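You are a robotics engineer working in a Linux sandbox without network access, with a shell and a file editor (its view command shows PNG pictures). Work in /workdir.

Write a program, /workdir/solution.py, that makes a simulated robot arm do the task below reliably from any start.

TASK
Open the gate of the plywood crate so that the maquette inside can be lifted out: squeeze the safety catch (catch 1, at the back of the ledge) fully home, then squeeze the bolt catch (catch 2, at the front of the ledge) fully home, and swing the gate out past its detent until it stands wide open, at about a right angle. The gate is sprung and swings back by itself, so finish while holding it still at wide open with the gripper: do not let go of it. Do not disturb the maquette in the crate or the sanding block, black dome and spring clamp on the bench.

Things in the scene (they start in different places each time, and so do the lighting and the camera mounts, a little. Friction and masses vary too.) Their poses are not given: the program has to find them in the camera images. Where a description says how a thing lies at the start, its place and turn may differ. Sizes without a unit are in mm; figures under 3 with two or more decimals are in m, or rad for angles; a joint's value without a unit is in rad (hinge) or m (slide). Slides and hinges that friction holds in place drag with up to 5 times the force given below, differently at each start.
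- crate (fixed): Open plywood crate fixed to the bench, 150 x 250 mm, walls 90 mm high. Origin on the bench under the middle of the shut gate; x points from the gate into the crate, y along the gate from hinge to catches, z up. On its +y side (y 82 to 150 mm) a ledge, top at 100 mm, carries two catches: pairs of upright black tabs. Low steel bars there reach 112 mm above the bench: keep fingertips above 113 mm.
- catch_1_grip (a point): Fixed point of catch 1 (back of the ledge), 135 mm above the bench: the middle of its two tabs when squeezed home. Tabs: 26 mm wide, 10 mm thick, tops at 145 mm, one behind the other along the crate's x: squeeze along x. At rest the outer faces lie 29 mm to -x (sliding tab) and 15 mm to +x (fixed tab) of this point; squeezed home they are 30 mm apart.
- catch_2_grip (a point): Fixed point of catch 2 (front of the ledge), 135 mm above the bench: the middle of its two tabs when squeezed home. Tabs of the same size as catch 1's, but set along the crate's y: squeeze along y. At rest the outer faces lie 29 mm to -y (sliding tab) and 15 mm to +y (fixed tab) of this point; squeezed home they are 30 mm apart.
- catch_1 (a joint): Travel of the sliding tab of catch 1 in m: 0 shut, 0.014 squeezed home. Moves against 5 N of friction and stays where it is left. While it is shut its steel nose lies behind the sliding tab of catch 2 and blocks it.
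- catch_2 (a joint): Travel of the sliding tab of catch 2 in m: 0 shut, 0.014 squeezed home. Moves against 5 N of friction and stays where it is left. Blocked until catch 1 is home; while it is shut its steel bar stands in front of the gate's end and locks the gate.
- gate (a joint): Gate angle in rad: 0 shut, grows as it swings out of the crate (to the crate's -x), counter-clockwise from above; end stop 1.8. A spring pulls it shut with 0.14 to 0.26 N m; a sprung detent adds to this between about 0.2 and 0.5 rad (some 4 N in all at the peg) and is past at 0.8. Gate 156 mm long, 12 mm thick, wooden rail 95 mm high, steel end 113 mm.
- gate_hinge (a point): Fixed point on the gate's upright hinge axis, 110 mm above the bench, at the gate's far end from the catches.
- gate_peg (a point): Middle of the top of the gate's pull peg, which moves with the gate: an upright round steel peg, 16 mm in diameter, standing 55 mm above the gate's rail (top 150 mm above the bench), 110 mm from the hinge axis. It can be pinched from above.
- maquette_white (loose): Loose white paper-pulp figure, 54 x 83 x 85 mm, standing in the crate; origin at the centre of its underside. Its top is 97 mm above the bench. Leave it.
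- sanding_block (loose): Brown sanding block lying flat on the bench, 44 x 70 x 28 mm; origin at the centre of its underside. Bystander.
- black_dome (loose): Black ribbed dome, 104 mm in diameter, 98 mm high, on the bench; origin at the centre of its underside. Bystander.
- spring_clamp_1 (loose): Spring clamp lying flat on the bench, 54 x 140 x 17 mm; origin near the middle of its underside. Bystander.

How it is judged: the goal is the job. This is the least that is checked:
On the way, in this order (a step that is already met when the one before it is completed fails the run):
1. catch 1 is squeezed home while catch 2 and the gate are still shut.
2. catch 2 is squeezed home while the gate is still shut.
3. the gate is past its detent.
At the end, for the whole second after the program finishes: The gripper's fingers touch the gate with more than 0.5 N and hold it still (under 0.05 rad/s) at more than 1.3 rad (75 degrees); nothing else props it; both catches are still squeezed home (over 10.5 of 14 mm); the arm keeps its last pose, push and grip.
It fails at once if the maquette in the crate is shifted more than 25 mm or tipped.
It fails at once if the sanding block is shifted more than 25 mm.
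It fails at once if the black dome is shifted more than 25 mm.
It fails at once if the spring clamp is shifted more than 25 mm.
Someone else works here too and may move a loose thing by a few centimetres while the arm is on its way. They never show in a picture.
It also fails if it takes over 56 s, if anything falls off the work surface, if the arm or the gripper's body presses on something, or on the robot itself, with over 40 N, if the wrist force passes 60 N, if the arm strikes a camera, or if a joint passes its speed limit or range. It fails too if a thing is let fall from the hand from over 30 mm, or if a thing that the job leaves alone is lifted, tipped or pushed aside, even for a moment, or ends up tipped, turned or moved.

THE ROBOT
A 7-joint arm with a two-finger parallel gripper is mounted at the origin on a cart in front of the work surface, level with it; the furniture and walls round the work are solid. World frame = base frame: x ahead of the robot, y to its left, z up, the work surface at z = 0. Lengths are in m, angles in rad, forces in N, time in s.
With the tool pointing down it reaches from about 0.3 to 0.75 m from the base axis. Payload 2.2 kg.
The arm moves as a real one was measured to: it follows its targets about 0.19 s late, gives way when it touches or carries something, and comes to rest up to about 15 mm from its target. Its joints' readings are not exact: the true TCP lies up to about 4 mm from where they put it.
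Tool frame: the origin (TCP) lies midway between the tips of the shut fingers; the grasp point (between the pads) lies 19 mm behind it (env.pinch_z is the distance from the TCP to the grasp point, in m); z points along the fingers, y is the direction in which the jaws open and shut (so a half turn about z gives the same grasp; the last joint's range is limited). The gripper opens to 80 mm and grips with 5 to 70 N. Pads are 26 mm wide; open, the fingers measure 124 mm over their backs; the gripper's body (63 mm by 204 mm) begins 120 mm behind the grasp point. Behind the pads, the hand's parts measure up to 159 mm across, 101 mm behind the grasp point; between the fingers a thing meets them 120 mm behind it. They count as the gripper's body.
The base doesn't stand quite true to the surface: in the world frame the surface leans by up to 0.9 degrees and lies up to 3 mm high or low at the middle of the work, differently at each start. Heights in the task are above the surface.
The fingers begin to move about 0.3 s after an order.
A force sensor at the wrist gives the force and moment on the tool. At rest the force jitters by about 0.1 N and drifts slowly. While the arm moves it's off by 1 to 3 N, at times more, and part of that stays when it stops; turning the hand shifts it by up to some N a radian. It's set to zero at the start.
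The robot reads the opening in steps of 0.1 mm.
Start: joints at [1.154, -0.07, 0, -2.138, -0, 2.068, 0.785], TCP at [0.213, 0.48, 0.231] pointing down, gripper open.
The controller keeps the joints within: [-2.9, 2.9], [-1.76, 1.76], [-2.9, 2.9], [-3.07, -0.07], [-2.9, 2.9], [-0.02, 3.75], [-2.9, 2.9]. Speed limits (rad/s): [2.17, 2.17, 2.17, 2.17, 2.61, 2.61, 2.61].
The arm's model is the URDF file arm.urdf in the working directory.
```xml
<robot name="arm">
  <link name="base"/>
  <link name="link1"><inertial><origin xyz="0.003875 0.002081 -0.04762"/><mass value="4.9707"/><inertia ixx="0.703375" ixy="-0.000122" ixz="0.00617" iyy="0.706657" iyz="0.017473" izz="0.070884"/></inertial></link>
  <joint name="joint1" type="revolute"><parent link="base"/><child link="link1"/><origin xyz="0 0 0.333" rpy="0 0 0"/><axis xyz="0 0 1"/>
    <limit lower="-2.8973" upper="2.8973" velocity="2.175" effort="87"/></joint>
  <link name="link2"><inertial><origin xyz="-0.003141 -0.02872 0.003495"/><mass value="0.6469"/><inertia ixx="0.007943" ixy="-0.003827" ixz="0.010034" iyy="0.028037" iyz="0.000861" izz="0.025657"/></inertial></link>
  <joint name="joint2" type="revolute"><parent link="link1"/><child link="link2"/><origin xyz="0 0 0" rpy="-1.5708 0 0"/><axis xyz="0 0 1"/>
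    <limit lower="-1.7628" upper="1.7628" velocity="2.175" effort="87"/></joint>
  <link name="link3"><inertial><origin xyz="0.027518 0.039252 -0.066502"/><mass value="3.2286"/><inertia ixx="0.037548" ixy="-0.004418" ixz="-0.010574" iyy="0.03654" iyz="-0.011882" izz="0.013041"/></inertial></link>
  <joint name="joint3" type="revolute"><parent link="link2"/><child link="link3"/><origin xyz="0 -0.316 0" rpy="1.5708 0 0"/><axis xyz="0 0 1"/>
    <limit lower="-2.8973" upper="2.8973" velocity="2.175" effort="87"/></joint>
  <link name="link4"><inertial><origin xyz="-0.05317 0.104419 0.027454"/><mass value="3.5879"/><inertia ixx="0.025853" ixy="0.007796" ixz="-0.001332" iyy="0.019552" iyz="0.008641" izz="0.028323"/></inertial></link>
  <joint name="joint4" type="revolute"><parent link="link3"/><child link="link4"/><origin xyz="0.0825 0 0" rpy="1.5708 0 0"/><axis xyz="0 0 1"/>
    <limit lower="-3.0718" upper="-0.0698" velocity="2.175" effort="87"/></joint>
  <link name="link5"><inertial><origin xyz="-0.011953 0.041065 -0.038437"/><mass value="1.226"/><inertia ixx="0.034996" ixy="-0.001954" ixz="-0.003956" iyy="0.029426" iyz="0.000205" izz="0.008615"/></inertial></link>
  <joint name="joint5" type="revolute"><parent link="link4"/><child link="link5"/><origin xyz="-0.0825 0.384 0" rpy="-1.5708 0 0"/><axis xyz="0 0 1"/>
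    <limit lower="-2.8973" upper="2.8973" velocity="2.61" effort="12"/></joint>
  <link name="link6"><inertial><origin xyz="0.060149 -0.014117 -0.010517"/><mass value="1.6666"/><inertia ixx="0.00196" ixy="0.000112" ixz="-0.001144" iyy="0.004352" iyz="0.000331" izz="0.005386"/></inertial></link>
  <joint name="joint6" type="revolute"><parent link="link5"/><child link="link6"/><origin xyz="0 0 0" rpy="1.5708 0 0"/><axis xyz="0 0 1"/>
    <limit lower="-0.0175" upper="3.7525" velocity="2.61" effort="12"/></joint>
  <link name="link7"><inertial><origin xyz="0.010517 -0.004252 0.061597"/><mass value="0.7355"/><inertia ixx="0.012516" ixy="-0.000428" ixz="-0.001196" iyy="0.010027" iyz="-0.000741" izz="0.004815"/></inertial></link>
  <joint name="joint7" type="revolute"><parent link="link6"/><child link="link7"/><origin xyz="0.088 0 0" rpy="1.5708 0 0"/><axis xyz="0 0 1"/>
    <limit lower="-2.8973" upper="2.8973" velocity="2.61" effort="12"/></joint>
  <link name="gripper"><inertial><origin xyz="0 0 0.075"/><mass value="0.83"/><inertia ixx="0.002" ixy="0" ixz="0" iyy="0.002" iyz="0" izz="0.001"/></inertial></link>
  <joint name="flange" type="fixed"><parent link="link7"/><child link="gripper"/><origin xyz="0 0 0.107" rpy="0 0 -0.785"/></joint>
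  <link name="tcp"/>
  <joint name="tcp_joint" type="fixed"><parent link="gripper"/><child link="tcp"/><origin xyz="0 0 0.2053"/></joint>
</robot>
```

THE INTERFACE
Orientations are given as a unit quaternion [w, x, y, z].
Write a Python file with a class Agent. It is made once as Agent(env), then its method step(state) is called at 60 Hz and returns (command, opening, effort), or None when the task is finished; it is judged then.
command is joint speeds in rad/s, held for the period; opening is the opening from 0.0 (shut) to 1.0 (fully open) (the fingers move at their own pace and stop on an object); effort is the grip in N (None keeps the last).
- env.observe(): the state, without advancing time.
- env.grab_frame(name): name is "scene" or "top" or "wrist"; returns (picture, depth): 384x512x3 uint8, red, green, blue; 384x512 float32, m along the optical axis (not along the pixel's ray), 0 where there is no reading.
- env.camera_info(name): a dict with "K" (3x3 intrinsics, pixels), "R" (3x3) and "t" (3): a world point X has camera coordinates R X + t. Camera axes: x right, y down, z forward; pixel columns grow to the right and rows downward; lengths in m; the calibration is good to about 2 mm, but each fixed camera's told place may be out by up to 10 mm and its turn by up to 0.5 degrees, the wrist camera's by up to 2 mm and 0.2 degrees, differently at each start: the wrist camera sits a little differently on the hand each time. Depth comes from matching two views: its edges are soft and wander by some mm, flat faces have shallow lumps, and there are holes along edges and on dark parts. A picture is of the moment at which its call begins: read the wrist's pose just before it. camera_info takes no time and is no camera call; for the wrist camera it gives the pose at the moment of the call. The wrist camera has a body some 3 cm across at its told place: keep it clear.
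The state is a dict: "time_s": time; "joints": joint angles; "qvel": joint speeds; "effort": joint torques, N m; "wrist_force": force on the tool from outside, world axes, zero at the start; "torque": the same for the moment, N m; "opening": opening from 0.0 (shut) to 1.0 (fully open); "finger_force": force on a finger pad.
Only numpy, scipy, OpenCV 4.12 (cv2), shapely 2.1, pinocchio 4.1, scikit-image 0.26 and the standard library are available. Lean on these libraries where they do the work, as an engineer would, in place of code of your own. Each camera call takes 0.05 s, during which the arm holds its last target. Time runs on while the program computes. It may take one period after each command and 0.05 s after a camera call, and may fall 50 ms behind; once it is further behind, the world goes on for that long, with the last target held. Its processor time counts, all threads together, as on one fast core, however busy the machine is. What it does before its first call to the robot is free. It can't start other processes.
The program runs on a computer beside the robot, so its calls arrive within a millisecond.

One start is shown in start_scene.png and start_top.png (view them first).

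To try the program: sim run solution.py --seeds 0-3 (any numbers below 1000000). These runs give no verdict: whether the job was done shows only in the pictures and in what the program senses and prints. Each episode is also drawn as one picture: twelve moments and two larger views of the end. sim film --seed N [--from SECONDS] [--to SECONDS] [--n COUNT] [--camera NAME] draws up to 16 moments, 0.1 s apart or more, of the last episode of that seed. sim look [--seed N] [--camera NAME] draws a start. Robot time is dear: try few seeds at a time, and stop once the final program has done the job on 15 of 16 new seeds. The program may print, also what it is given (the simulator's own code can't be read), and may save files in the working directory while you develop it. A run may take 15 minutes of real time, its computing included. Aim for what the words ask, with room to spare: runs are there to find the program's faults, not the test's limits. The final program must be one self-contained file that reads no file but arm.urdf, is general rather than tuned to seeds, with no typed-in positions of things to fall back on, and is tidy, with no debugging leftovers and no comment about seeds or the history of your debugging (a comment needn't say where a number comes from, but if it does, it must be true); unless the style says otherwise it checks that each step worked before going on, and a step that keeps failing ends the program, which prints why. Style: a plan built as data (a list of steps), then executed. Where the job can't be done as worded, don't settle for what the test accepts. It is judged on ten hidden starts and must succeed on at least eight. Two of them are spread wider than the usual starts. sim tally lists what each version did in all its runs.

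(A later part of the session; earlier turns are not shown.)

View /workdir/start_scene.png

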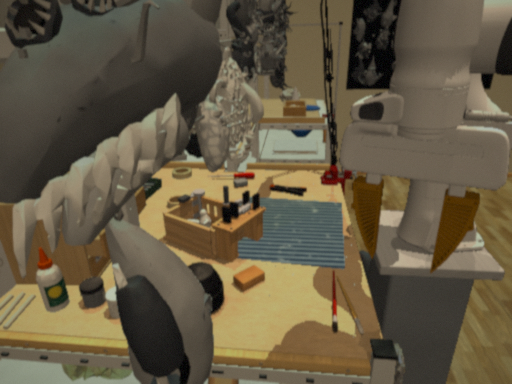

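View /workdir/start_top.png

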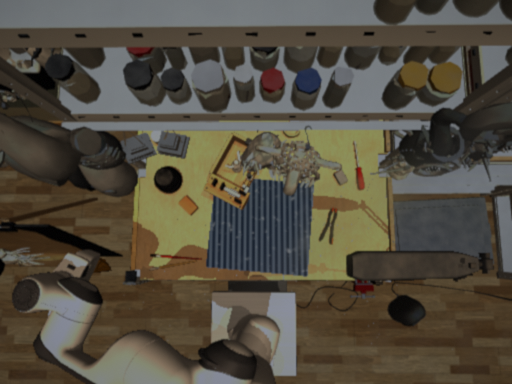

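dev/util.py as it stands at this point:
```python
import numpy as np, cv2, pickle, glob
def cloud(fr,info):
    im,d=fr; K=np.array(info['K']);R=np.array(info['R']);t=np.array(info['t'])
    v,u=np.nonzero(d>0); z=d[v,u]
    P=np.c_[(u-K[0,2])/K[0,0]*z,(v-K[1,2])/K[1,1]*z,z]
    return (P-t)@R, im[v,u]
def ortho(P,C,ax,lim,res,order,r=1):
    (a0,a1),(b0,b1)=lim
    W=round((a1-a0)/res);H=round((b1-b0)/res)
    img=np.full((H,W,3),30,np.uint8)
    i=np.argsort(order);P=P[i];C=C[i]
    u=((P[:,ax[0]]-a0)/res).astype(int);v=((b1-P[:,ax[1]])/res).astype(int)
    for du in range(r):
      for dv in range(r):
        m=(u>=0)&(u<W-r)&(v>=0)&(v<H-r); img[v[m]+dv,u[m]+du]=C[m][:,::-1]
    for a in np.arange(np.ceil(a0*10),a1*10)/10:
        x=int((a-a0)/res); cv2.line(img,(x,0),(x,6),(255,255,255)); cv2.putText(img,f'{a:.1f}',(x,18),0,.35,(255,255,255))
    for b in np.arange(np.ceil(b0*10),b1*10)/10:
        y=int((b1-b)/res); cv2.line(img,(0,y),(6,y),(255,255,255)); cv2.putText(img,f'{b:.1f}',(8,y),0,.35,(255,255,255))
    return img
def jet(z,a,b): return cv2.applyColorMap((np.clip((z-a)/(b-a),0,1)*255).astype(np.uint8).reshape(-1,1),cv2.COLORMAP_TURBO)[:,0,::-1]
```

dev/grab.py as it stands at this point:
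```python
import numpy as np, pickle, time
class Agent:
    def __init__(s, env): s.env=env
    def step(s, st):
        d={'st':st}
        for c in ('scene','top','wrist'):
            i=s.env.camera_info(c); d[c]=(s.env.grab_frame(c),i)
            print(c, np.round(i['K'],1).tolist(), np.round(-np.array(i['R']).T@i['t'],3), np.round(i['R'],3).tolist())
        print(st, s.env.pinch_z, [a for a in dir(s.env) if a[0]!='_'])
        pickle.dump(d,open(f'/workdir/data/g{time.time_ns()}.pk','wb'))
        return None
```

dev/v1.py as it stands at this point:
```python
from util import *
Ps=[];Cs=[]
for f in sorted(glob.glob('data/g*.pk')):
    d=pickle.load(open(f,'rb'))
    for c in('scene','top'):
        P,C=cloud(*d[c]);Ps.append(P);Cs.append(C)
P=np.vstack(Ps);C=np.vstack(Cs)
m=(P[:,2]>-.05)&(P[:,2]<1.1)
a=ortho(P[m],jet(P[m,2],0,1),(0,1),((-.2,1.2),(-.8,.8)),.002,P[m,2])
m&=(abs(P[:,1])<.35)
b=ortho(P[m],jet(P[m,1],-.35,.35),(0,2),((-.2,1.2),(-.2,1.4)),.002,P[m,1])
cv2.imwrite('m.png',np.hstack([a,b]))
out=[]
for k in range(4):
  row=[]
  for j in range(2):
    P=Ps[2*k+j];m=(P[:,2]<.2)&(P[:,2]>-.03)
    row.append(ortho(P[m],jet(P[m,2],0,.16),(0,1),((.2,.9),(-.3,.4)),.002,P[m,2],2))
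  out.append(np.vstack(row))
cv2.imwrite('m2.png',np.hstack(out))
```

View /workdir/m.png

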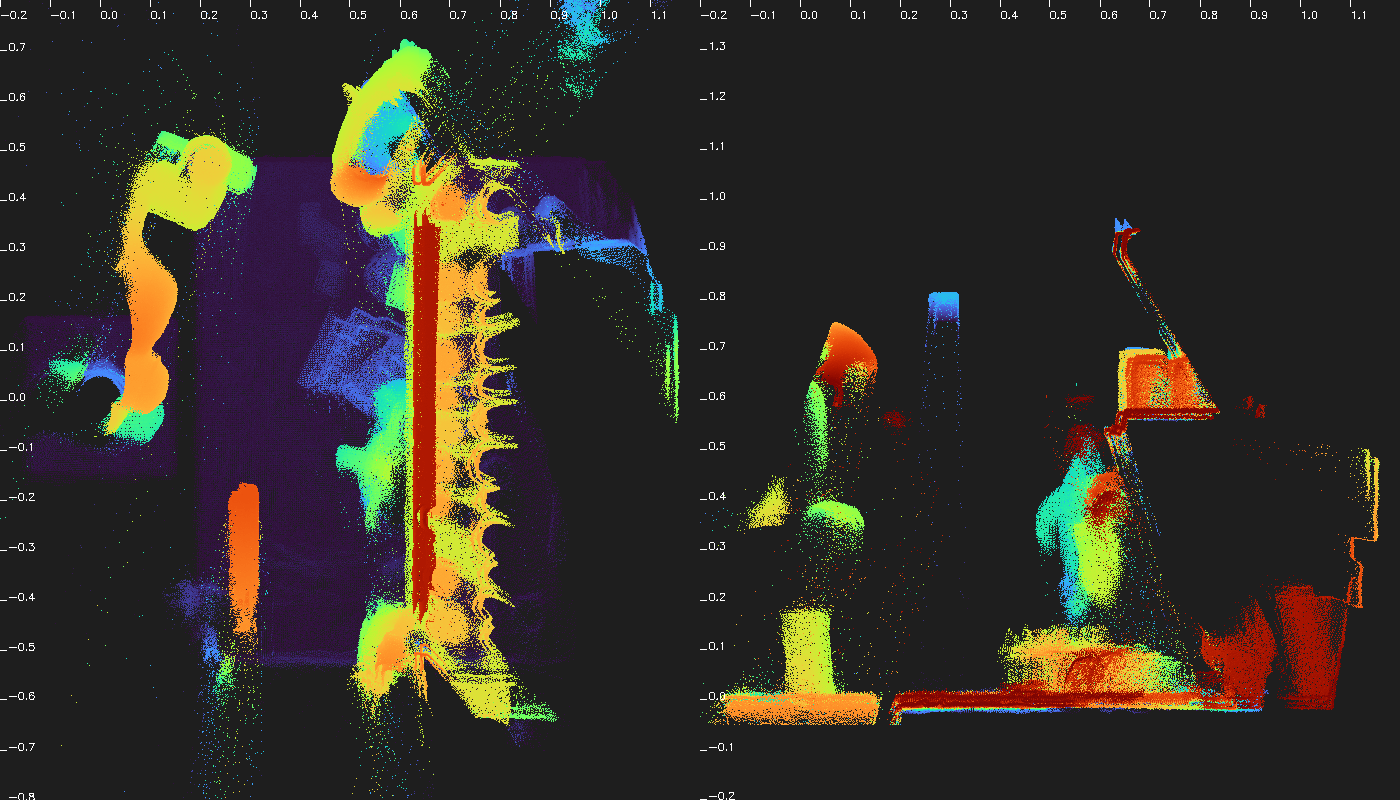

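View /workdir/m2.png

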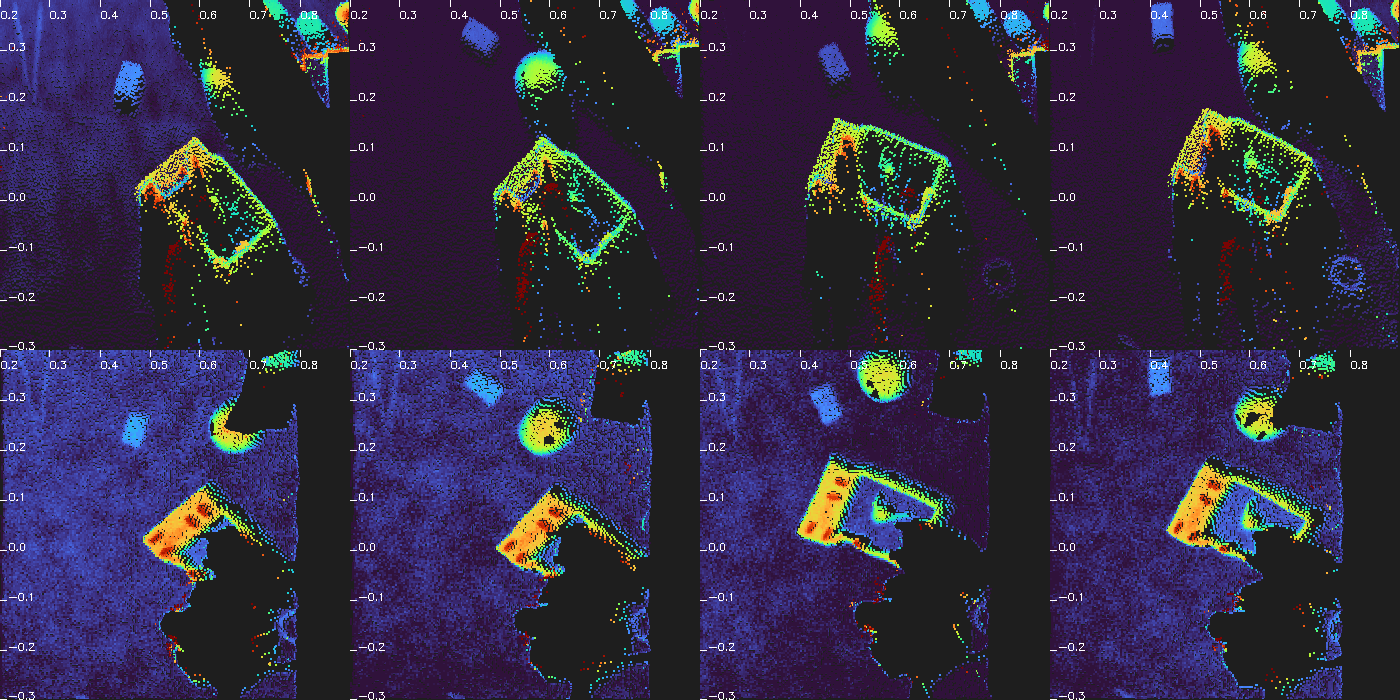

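```bash
cd /workdir; cat > dev/survey.py <<'E'
import numpy as np, pickle, time, pinocchio as pin
from scipy.spatial.transform import Rotation as Rot
DT=1/60
M=pin.buildModelFromUrdf('/workdir/arm.urdf');D=M.createData();F=M.getFrameId('tcp')
def fk(q):
    pin.framesForwardKinematics(M,D,q);return D.oMf[F].copy()
def ik(T,q,n=100):
    q=q.copy()
    for _ in range(n):
        c=fk(q);e=np.r_[T.translation-c.translation,pin.log3(T.rotation@c.rotation.T)]
        J=pin.computeFrameJacobian(M,D,q,F,pin.LOCAL_WORLD_ALIGNED)
        Jp=J.T@np.linalg.inv(J@J.T+1e-4*np.eye(6))
        z=np.zeros(7);z[2]=-.2*q[2]
        q+=np.clip(Jp@e+z-Jp@J@z,-.2,.2)
    return q
def pose(p,yaw,tilt):
    R=Rot.from_euler('ZY',[yaw,-tilt]).as_matrix()@np.diag([1.,-1,-1])
    return pin.SE3(R,np.array(p,float))
class Agent:
    def __init__(s, env): s.env=env;s.g=s.run();s.log=[];s.fr=[]
    def step(s,st):
        s.st=st
        r=next(s.g,None)
        if r is None: pickle.dump((s.fr,s.log),open(f'/workdir/data/s{time.time_ns()}.pk','wb'));return None
        s.log.append((st,s.qt.copy()))
        v=(r-s.qt)/DT;s.qt=r.copy();return v,1.0,20
    def run(s):
        s.qt=s.st['joints'].copy()
        for c in('scene','top'): s.fr.append((s.env.grab_frame(c),s.env.camera_info(c),s.st))
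        for p,y,t in [((.33,.2,.27),0,.5),((.38,.05,.25),0,.45),((.42,.08,.2),-.3,.3),((.33,-.1,.2),0,.8),((.3,-.1,.25),0,1.1),((.33,-.25,.18),.5,.9),((.33,.15,.2),-.7,.9)]:
            q0=s.qt.copy();q1=ik(pose(p,y,t),q0);n=int(60*max(1.2,abs(q1-q0).max()*1.7))
            for i in range(1,n+1):
                u=i/n;yield q0+(q1-q0)*(u**3*(10-15*u+6*u*u))
            for i in range(45): yield q1
            st=s.env.observe();i=s.env.camera_info('wrist');s.fr.append((s.env.grab_frame('wrist'),i,st))
            print(np.round(q1,2),np.round(st['joints']-q1,4),np.round(fk(st['joints']).translation-p,4),np.round(st['wrist_force'],1))
E
python - <<'E'
import sys;sys.path.insert(0,'dev')
from survey import *
q=np.array([1.154,-.07,0,-2.138,0,2.068,.785])
for p,y,t in [((.33,.2,.27),0,.5),((.38,.05,.25),0,.45),((.42,.08,.2),-.3,.3),((.33,-.1,.2),0,.8),((.3,-.1,.25),0,1.1),((.33,-.25,.18),.5,.9),((.33,.15,.2),-.7,.9)]:
    q=ik(pose(p,y,t),q);print(np.round(q,2),np.round(fk(q).translation,3),np.round(D.oMi[6].translation,2))
E
```

```text
[ 0.74 -0.91  0.   -2.88 -0.45  2.3   1.77] [0.33 0.2  0.27] [0.14 0.13 0.52]
[ 0.17 -0.97 -0.   -2.97 -0.12  2.44  1.03] [0.38 0.05 0.25] [0.17 0.03 0.49]
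[ 0.26 -0.54  0.   -2.76 -0.25  2.46  1.53] [0.42 0.08 0.2 ] [0.26 0.07 0.48]
[-0.48 -1.59 -0.   -3.46  0.6   2.52 -0.07] [ 0.33 -0.1   0.2 ] [ 0.07 -0.03  0.38]
[-0.48 -1.59 -0.2  -3.46  0.83  2.52 -0.28] [ 0.354 -0.064  0.235] [ 0.06 -0.04  0.38]
[-1.19 -0.24 -0.   -2.67  1.02  2.   -1.56] [ 0.33 -0.25  0.18] [ 0.12 -0.29  0.42]
[ 1.22  0.18  0.   -2.46  2.2   4.29  0.26] [0.33 0.15 0.2 ] [0.14 0.37 0.33]
```

```bash
cd /workdir; python - <<'E'
import sys,re;sys.path.insert(0,'dev')
from survey import *
q=np.array([1.154,-.07,0,-2.138,0,2.068,.785])
L=[((.38,.2,.27),0,.4),((.42,.05,.25),0,.4),((.43,.08,.19),0,.15),((.40,-.1,.2),0,.45),((.40,-.12,.36),0,.95),((.40,-.3,.25),.2,.7),((.38,-.05,.3),0,.4),((.43,.15,.3),-.5,.8)]
for p,y,t in L:
    q=ik(pose(p,y,t),q);print(np.round(q,2),np.round(fk(q).translation,3),np.round(D.oMi[6].translation,2),np.round(D.oMi[4].translation,2))
s=open('dev/survey.py').read()
s=re.sub(r'for p,y,t in \[.*\]:','for p,y,t in '+repr(L)+':',s);open('dev/survey.py','w').write(s)
E
```

```text
[ 0.6  -0.69  0.   -2.72 -0.31  2.34  1.57] [0.38 0.2  0.27] [0.2  0.14 0.53] [-0.11 -0.08  0.63]
[ 0.15 -0.74 -0.   -2.83 -0.09  2.48  0.99] [0.42 0.05 0.25] [0.22 0.03 0.5 ] [-0.15 -0.02  0.62]
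[ 0.2  -0.41  0.   -2.64 -0.04  2.38  1.01] [0.43 0.08 0.19] [0.3  0.06 0.49] [-0.05 -0.01  0.66]
[-0.29 -0.72 -0.   -2.97  0.27  2.67  0.28] [ 0.4 -0.1  0.2] [ 0.19 -0.06  0.45] [-0.14  0.04  0.62]
[-0.4  -1.21 -0.01 -3.05  0.72  2.64 -0.12] [ 0.4  -0.12  0.36] [ 0.11 -0.05  0.5 ] [-0.25  0.1   0.52]
[-0.91 -0.38 -0.   -2.58  0.91  2.32 -0.93] [ 0.4  -0.3   0.25] [ 0.2  -0.25  0.5 ] [-0.02  0.03  0.66]
[-0.18 -0.95  0.01 -2.81  0.1   2.25  0.56] [ 0.38 -0.05  0.3 ] [ 0.18 -0.03  0.55] [-0.21  0.04  0.58]
[ 0.72 -0.6   0.01 -2.67 -0.94  2.16  2.52] [0.43 0.15 0.3 ] [0.2  0.18 0.53] [-0.08 -0.07  0.64]
```

```bash
cd /workdir; sed -i 's/((0.4, -0.12, 0.36), 0, 0.95)/((0.41,-0.12,0.38),0,0.75)/' dev/survey.py; sim run dev/survey.py --seeds 0; cat > dev/v2.py <<'E'
from util import *
fr,log=pickle.load(open(sorted(glob.glob('data/s*.pk'))[-1],'rb'))
ims=[f[0][0][:,:,::-1] for f in fr[1:]]
cv2.imwrite('m.png',np.vstack([np.hstack(ims[i*3:i*3+3]) for i in range(3)]))
Ps=[];Cs=[]
for f in fr[2:]:
    im,d=f[0];d=d.copy();d[d<.21]=0
    P,C=cloud((im,d),f[1]);Ps.append(P);Cs.append(C)
P=np.vstack(Ps);C=np.vstack(Cs)
m=(P[:,2]>-.05)&(P[:,2]<.5)&(P[:,0]<.85)&(abs(P[:,1])<.4)
P=P[m];C=C[m]
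a=ortho(P,jet(P[:,2],0,.5),(0,1),((.3,.9),(-.4,.3)),.001,P[:,2])
b=ortho(P,jet(P[:,0],.45,.75),(1,2),((-.4,.3),(-.1,.6)),.001,-P[:,0])
cv2.imwrite('m2.png',np.hstack([a,b]))
E
python dev/v2.py
```

View /workdir/m.png

View /workdir/m2.png

```text
seed 0: ran (21.58 s)
  peaks (forces smoothed over 0.04 s; joint_speed as a share of its limit): {'wrist_N': 2.08, 'joint_speed': 0.43}
  printed:
    [ 0.6  -0.69  0.   -2.72 -0.31  2.34  1.57] [ 0.0146  0.026  -0.0148  0.0227  0.0248 -0.0244 -0.0305] [-0.0024  0.0029 -0.0039] [ 2.8 -2.4  0.8]
    [ 0.15 -0.74 -0.   -2.83 -0.09  2.48  0.99] [ 0.0129  0.0329 -0.0131  0.0245 -0.0353 -0.02    0.0278] [ 0.002  -0.0028 -0.0036] [ 2.5 -2.4  1. ]
    [ 0.2  -0.41  0.   -2.64 -0.04  2.38  1.01] [-0.0023 -0.0034 -0.0072 -0.0186 -0.0305  0.0253  0.0069] [ 0.0008 -0.0076 -0.004 ] [ 2.6 -2.5  0.5]
    [-0.29 -0.72 -0.   -2.97  0.27  2.67  0.28] [ 0.0084  0.0314 -0.0118  0.0227 -0.0356 -0.0165  0.0269] [ 0.001  -0.0006 -0.0039] [ 2.9 -2.4  1.3]
    [-0.42 -1.05 -0.   -2.83  0.44  2.44  0.12] [ 0.0191  0.0172 -0.0103 -0.0012 -0.0355  0.0232  0.0257] [ 0.0028 -0.0029 -0.0041] [ 2.  -2.9  2.5]
    [-0.91 -0.38 -0.   -2.58  0.91  2.32 -0.93] [ 0.0224 -0.0085 -0.0125 -0.0166 -0.0304  0.0256  0.0233] [-0.0047  0.0011 -0.0061] [ 1.9 -1.8  2.3]
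    [-0.18 -0.95  0.01 -2.81  0.1   2.25  0.56] [-0.0101  0.0343  0.0025  0.014   0.0271  0.0149 -0.0369] [ 0.0071 -0.     -0.0015] [ 2.7 -2.6  1.2]
    [ 0.72 -0.6   0.01 -2.67 -0.94  2.16  2.52] [-0.0167 -0.0115  0.0072 -0.0177  0.0276  0.0202 -0.0339] [-0.0052 -0.0009 -0.0073] [ 2.3 -3.8  2.6]
seed 0 drawn, picture: /workdir/pics/film_5_0.png
1 run
```

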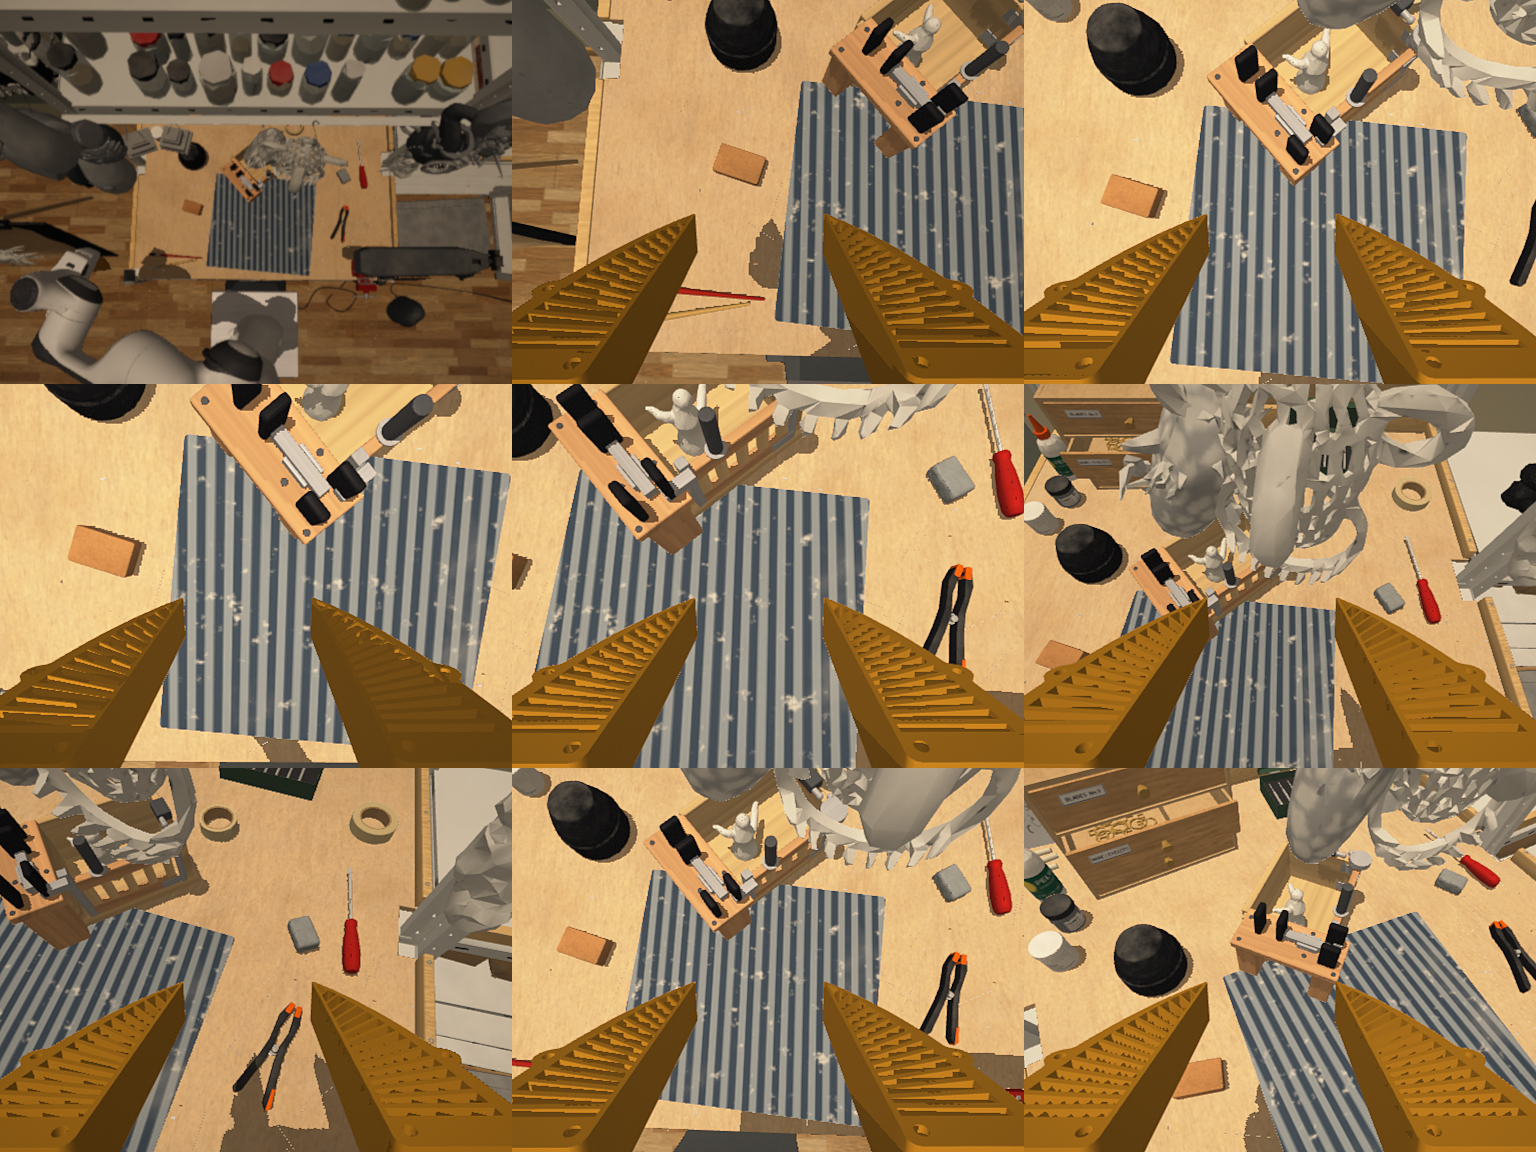

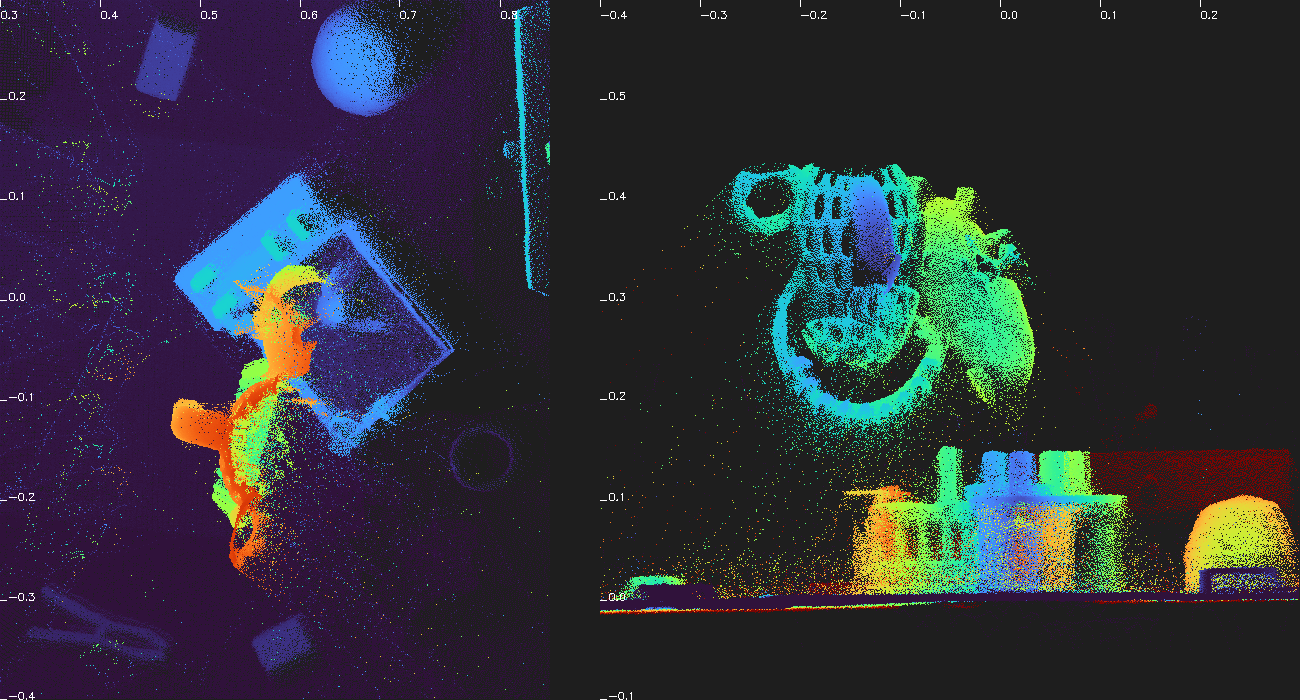

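```bash
cd /workdir; cat > dev/v3.py <<'E'
from util import *
fr,log=pickle.load(open(sorted(glob.glob('data/s*.pk'))[-1],'rb'))
o=np.array([.59,-.08,0]);a=np.radians(41)
R=np.array([[np.cos(a),-np.sin(a),0],[np.sin(a),np.cos(a),0],[0,0,1]])
rows=[]
for k in (3,4,5,9):
    f=fr[k];P,C=cloud(*f[:2]);P=(P-o)@R;m=(P[:,2]<.17)&(P[:,2]>.05);P=P[m];C=C[m]
    L=((-.04,.17),(-.12,.17))
    rows.append(np.vstack([ortho(P,C,(0,1),L,.0005,P[:,2],2),ortho(P,jet(P[:,2],.08,.16),(0,1),L,.0005,P[:,2],2)]))
cv2.imwrite('m.png',np.hstack(rows))
im,d=fr[3][0]
cv2.imwrite('m2.png',cv2.resize(np.hstack([im[:220,160:450,::-1],(jet(d[:220,160:450].ravel(),.25,.45)[:,::-1]*(d[:220,160:450].reshape(-1,1)>0)).reshape(220,290,3)]),None,fx=3,fy=3,interpolation=0))
E
python dev/v3.py
```

View /workdir/m.png

View /workdir/m2.png

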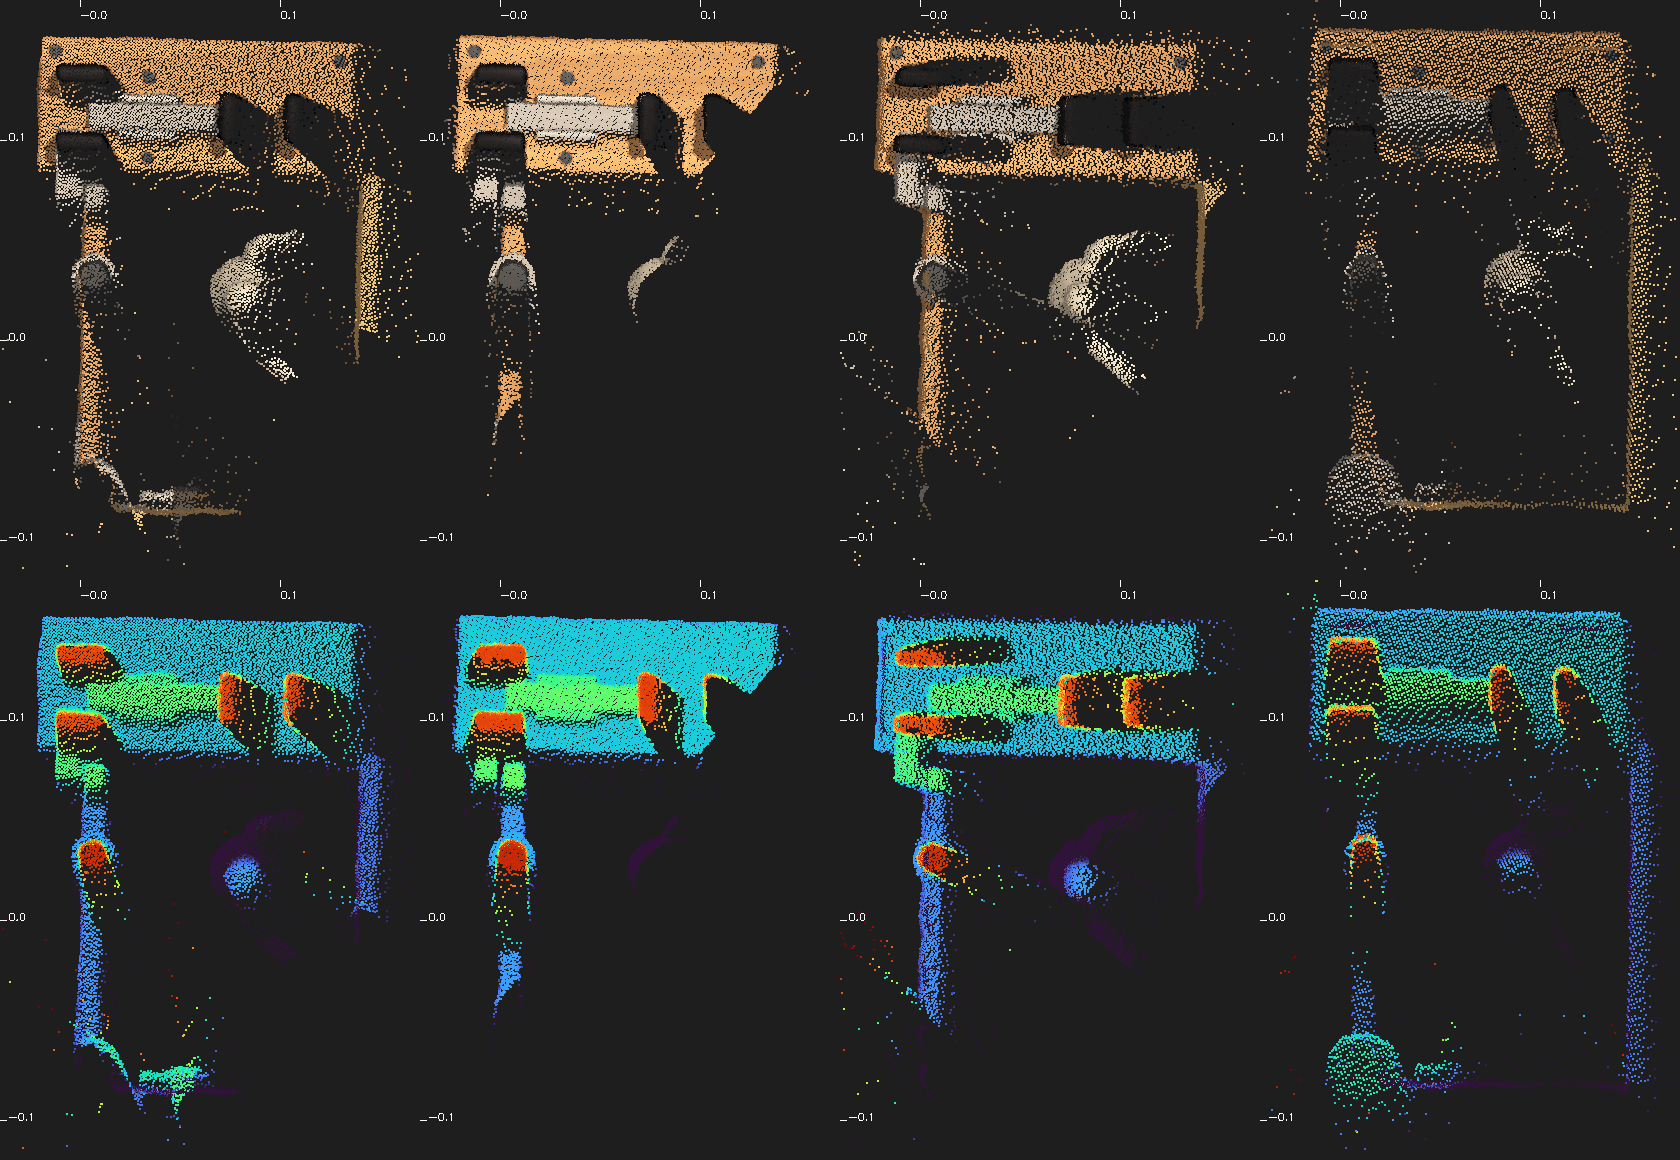

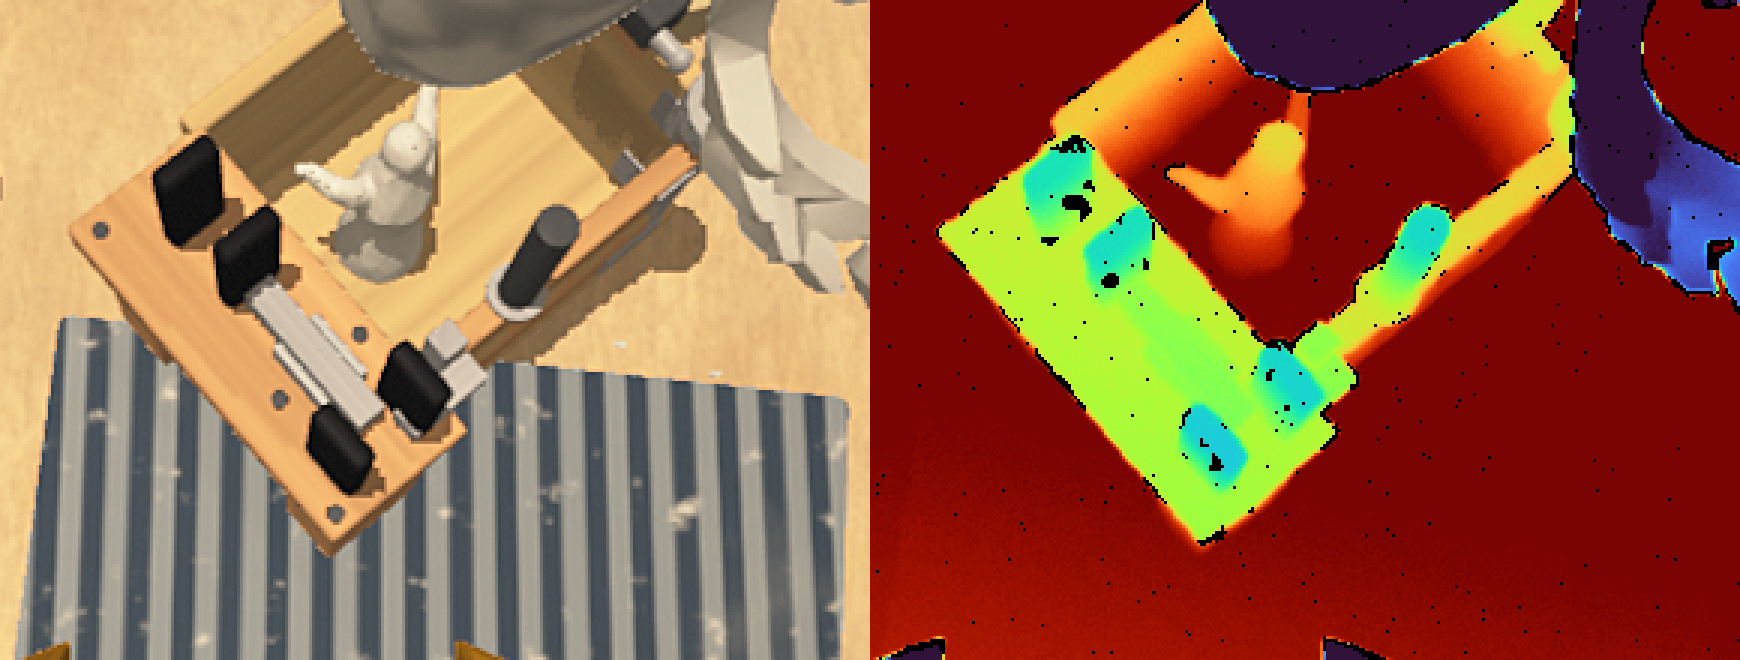

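```bash
cd /workdir; sed -i '/print(/d' dev/grab.py; sim run dev/grab.py --seeds 4-15 | tail -1
cat > dev/v4.py <<'E'
from util import *
out=[]
for f in sorted(glob.glob('data/g*.pk')):
    d=pickle.load(open(f,'rb'))
    P=np.vstack([cloud(*d[c])[0] for c in('scene','top')]);m=(P[:,2]<.17)&(P[:,2]>-.03)
    out.append(ortho(P[m],jet(P[m,2],0,.16),(0,1),((.25,.85),(-.35,.35)),.002,P[m,2],2))
out+=[out[0]*0]*2
cv2.imwrite('m2.png',np.vstack([np.hstack(out[i*6:i*6+6]) for i in range(3)]))
E
python dev/v4.py
```

View /workdir/m2.png

```text
12 run
```

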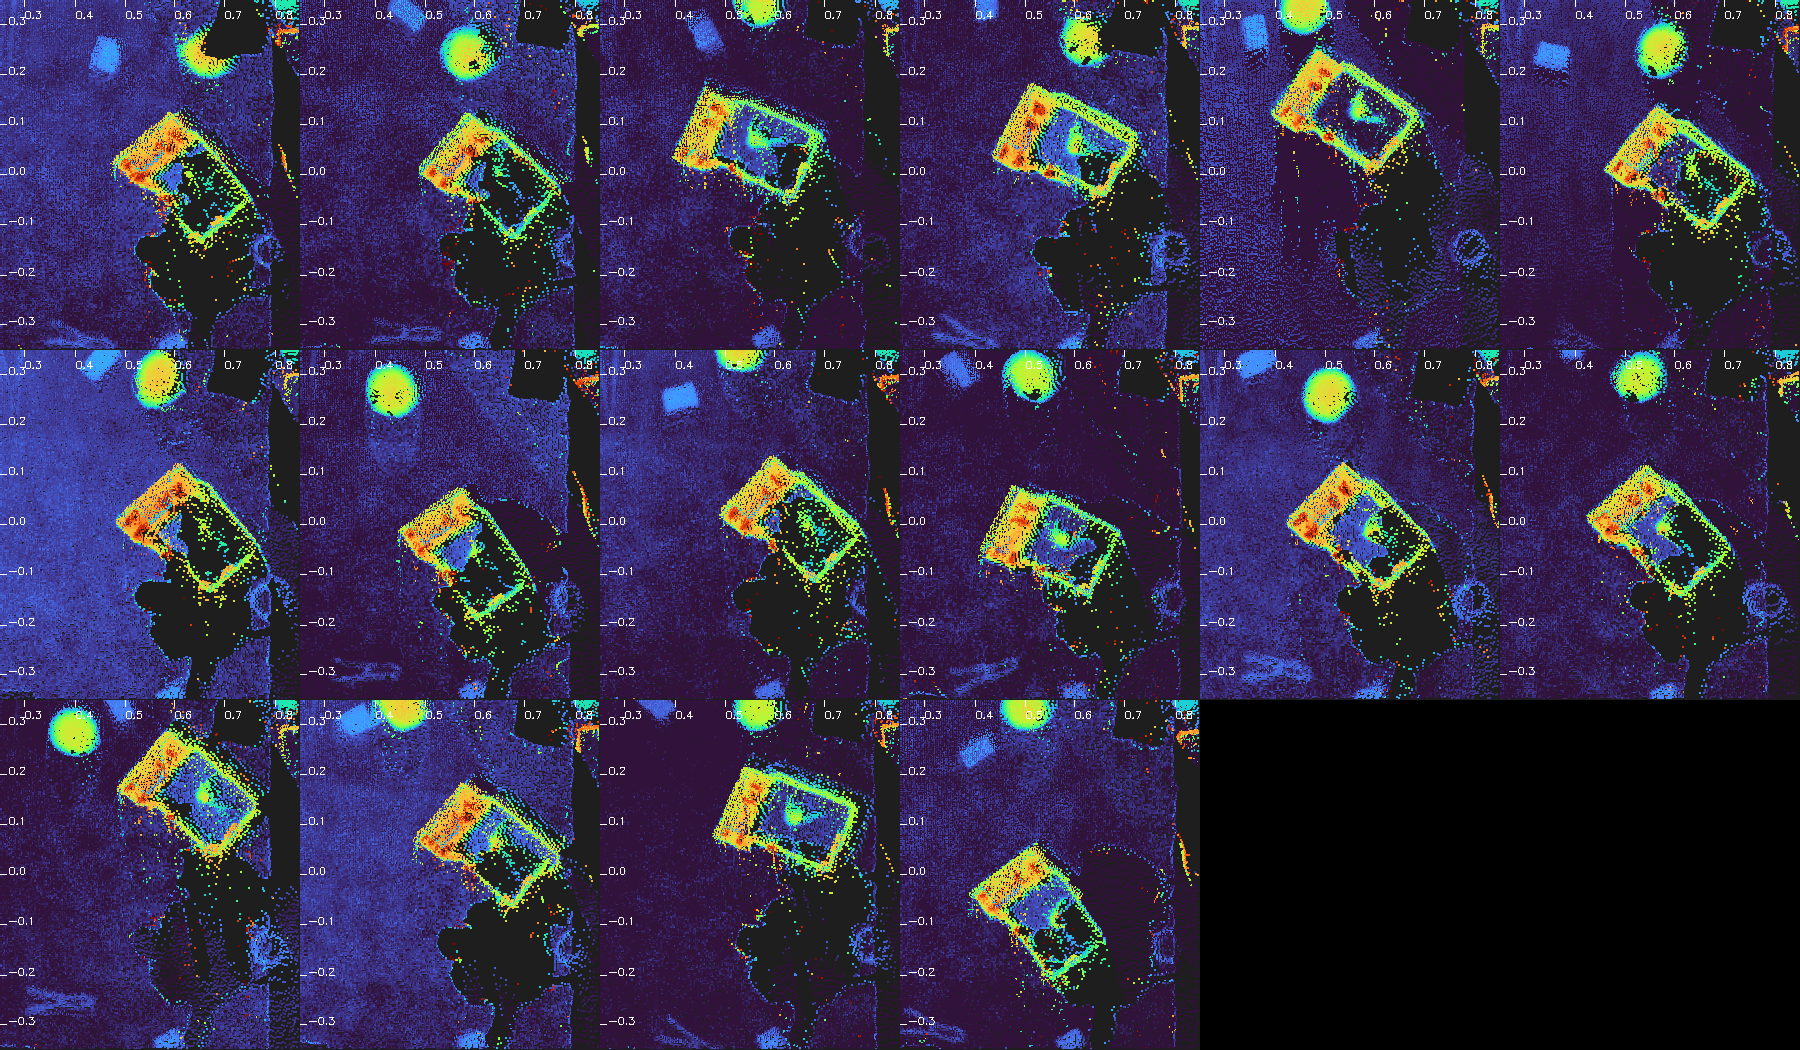

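```bash
cd /workdir; cat > dev/v5.py <<'E'
from util import *
from survey import fk
fr,log=pickle.load(open(sorted(glob.glob('data/s*.pk'))[-1],'rb'))
f=fr[4];P,C=cloud(*f[:2]);T=fk(f[2]['joints']);P=(P-T.translation)@T.rotation
for g in fr[2:5]:
  Tg=fk(g[2]['joints']);print((-g[1]['R'].T@g[1]['t']-Tg.translation)@Tg.rotation, np.round(g[1]['R']@Tg.rotation,3).tolist())
m=P[:,2]<.02;P=P[m];C=C[m]
a=ortho(P,C,(1,2),((-.1,.1),(-.16,.04)),.0004,P[:,0],2);b=ortho(P,C,(0,2),((-.1,.1),(-.16,.04)),.0004,P[:,1],2)
# whole robot from the fixed cameras
Ps=[];Cs=[]
for g in sorted(glob.glob('data/g*.pk'))[:3]:
    d=pickle.load(open(g,'rb'))
    for c in('scene',):
        P,C=cloud(*d[c]);Ps.append(P);Cs.append(C)
P=np.vstack(Ps);C=np.vstack(Cs);T=fk(d['st']['joints']);P=(P-T.translation)@T.rotation;m=(abs(P[:,:2])<.15).all(1);P=P[m];C=C[m]
c=ortho(P,C,(1,2),((-.2,.2),(-.45,.05)),.001,P[:,0],2);e=ortho(P,C,(0,2),((-.2,.2),(-.45,.05)),.001,P[:,1],2)
cv2.imwrite('m.png',np.hstack([a,b,c,e]))
q=np.array([l[0]['joints'] for l in log]);qt=np.array([l[1] for l in log]);t=np.array([l[0]['time_s'] for l in log])
np.set_printoptions(precision=4,suppress=True,linewidth=150)
for i in range(100,400,8): print(round(t[i],2),q[i]-qt[i-11], (fk(q[i]).translation-fk(qt[i-11]).translation)*1e3, log[i][0]['wrist_force'])
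E
python dev/v5.py
```

View /workdir/m.png

```text
[ 0.07403876  0.00701813 -0.1851823 ] [[0.001, 1.0, -0.0], [-0.967, 0.001, -0.255], [-0.255, 0.001, 0.967]]
[ 0.07403394  0.00701271 -0.18518395] [[0.001, 1.0, -0.0], [-0.967, 0.001, -0.255], [-0.255, 0.001, 0.967]]
[ 0.07403549  0.00701758 -0.18518803] [[0.001, 1.0, -0.0], [-0.967, 0.001, -0.255], [-0.255, 0.001, 0.967]]
1.77 [ 0.0146  0.026  -0.0151  0.0229  0.0248 -0.0251 -0.0325] [-2.4686  2.7264 -3.9219] [ 2.7347 -2.0505  0.7079]
1.9 [ 0.0146  0.026  -0.0148  0.0227  0.0248 -0.0245 -0.0309] [-2.4576  2.8805 -3.9329] [ 2.9019 -2.328   0.9427]
2.03 [ 0.0146  0.026  -0.0148  0.0227  0.0248 -0.0244 -0.0306] [-2.4345  2.9167 -3.9043] [ 2.9267 -2.3268  0.8909]
2.17 [ 0.0146  0.026  -0.0148  0.0227  0.0248 -0.0244 -0.0305] [-2.4311  2.9142 -3.9026] [ 2.8038 -2.359   0.8477]
2.35 [ 0.0146  0.026  -0.0148  0.0227  0.0248 -0.0244 -0.0304] [-2.4265  2.9193 -3.898 ] [ 2.8598 -2.4093  0.9281]
2.48 [ 0.0146  0.0261 -0.0148  0.0228  0.0242 -0.0242 -0.0287] [-2.332   2.8806 -3.9068] [ 2.433  -2.1534  0.8927]
2.62 [ 0.0185  0.0284 -0.0148  0.024   0.0152 -0.0243 -0.0077] [-1.8645  3.5142 -3.7927] [ 2.1154 -1.7898  1.0556]
2.75 [ 0.0234  0.0336 -0.0146  0.0268 -0.0083 -0.0243  0.0158] [ 0.2164  3.0594 -3.4657] [ 2.9745 -0.4897  0.0962]
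2.88 [ 0.0238  0.039  -0.0143  0.0299 -0.0267 -0.0238  0.0297] [ 2.4264  1.5802 -3.405 ] [ 2.83   -2.9972  1.3937]
3.02 [ 0.0208  0.0429 -0.014   0.0326 -0.0321 -0.0234  0.0331] [ 3.6364  0.2236 -3.5186] [ 2.1114 -4.5911  2.4908]
3.15 [ 0.0171  0.0446 -0.0136  0.0339 -0.0345 -0.023   0.0336] [ 4.1565 -1.2751 -3.558 ] [ 3.3364 -2.8657  0.7336]
3.28 [ 0.0142  0.0436 -0.0134  0.033  -0.0362 -0.0226  0.0332] [ 3.8806 -2.5095 -3.6981] [ 3.4194 -3.8242  0.8845]
3.42 [ 0.0127  0.0405 -0.0132  0.0303 -0.037  -0.0221  0.032 ] [ 3.1403 -3.1616 -3.853 ] [ 1.7803 -3.6517  1.4025]
3.55 [ 0.0127  0.0367 -0.0132  0.0271 -0.0363 -0.0212  0.0298] [ 2.3873 -3.0768 -3.9079] [ 2.5723 -2.949   0.8998]
3.68 [ 0.0129  0.034  -0.0131  0.0251 -0.0355 -0.0203  0.0283] [ 2.0388 -2.8622 -3.7628] [ 2.4649 -2.3863  1.0647]
3.82 [ 0.0129  0.033  -0.0131  0.0246 -0.0354 -0.0201  0.028 ] [ 1.9714 -2.8451 -3.6219] [ 2.6317 -2.3316  1.0369]
3.95 [ 0.0129  0.0329 -0.0131  0.0245 -0.0354 -0.02    0.0279] [ 1.9833 -2.839  -3.5925] [ 2.5052 -2.39    0.9995]
4.08 [ 0.0129  0.0329 -0.0131  0.0245 -0.0353 -0.02    0.0278] [ 1.9821 -2.8327 -3.5985] [ 2.4707 -2.4308  1.0194]
4.27 [ 0.0129  0.0329 -0.0131  0.0245 -0.0353 -0.02    0.0278] [ 1.9826 -2.8349 -3.5994] [ 2.5156 -2.3852  1.0337]
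4.4 [ 0.0129  0.0329 -0.0131  0.0245 -0.0353 -0.02    0.0278] [ 1.9806 -2.828  -3.6005] [ 2.4375 -2.3538  1.0859]
4.53 [ 0.0123  0.029  -0.0131  0.0222 -0.0348 -0.0188  0.0273] [ 1.7579 -3.0067 -3.0592] [ 2.6083 -2.3248  0.9753]
4.67 [ 0.0089  0.0095 -0.012   0.0096 -0.0342 -0.0121  0.0255] [ 0.5164 -4.0732 -0.6566] [ 2.4634 -3.098   1.3407]
4.8 [ 0.0022 -0.0183 -0.0091 -0.0153 -0.0337  0.0017  0.0227] [-2.7465 -6.2463 -0.2363] [ 1.8691 -3.1518  0.8983]
4.93 [-0.0023 -0.0408 -0.0073 -0.038  -0.0335  0.0162  0.019 ] [-5.5144 -7.9696 -0.2384] [ 3.0064 -1.9029  1.4423]
5.07 [-0.0031 -0.0514 -0.0072 -0.0476 -0.0329  0.022   0.0149] [-6.7131 -8.676   0.6917] [ 2.8889 -3.3522 -0.2727]
5.2 [-0.0027 -0.0495 -0.0074 -0.0475 -0.0322  0.0253  0.0111] [-5.9625 -8.7418  1.0849] [ 2.9361 -3.6342  0.0471]
5.33 [-0.0025 -0.0377 -0.0074 -0.0416 -0.0316  0.0281  0.0085] [-4.0325 -8.4891 -0.1731] [ 3.0362 -2.4238 -0.1724]
5.47 [-0.0024 -0.0212 -0.0072 -0.0325 -0.0312  0.0297  0.0072] [-1.7513 -8.065  -2.4816] [ 2.6245 -2.5124  0.3052]
5.6 [-0.0023 -0.0074 -0.0072 -0.0237 -0.0308  0.0287  0.0069] [ 0.0086 -7.6731 -4.3319] [ 2.7472 -2.4503  0.4646]
5.73 [-0.0023 -0.0034 -0.0072 -0.0198 -0.0306  0.0268  0.0069] [ 0.6779 -7.562  -4.4318] [ 3.0451 -2.7123  0.6888]
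5.87 [-0.0023 -0.0034 -0.0072 -0.0188 -0.0306  0.0256  0.0069] [ 0.8403 -7.5516 -4.0698] [ 2.7816 -2.5612  0.5151]
6.0 [-0.0023 -0.0034 -0.0072 -0.0186 -0.0306  0.0254  0.0069] [ 0.8721 -7.5501 -3.9931] [ 2.8969 -2.4918  0.5033]
6.13 [-0.0023 -0.0034 -0.0072 -0.0186 -0.0305  0.0253  0.0069] [ 0.8473 -7.555  -4.0106] [ 2.6923 -2.5193  0.4011]
6.32 [-0.0023 -0.0034 -0.0072 -0.0186 -0.0306  0.0253  0.0069] [ 0.8453 -7.5559 -4.0111] [ 2.7706 -2.542   0.3581]
6.45 [-0.002  -0.0032 -0.0072 -0.0183 -0.0297  0.0252  0.0074] [ 0.8124 -7.3156 -4.0258] [ 2.7001 -2.4469  0.4341]
6.58 [ 0.007   0.0049 -0.0071 -0.0098 -0.029   0.0178  0.019 ] [ 0.6967 -3.3236 -4.3916] [ 2.1442 -1.7058  0.4411]
6.72 [ 0.0164  0.0287 -0.0069  0.0162 -0.0287 -0.0035  0.0289] [ 2.3762  1.0061 -4.9479] [ 3.7389 -1.5341  1.342 ]
6.85 [ 0.0167  0.055  -0.0066  0.0412 -0.0288 -0.0137  0.0321] [ 7.0106  1.8483 -5.3566] [ 4.7899 -1.7283  2.0572]
```

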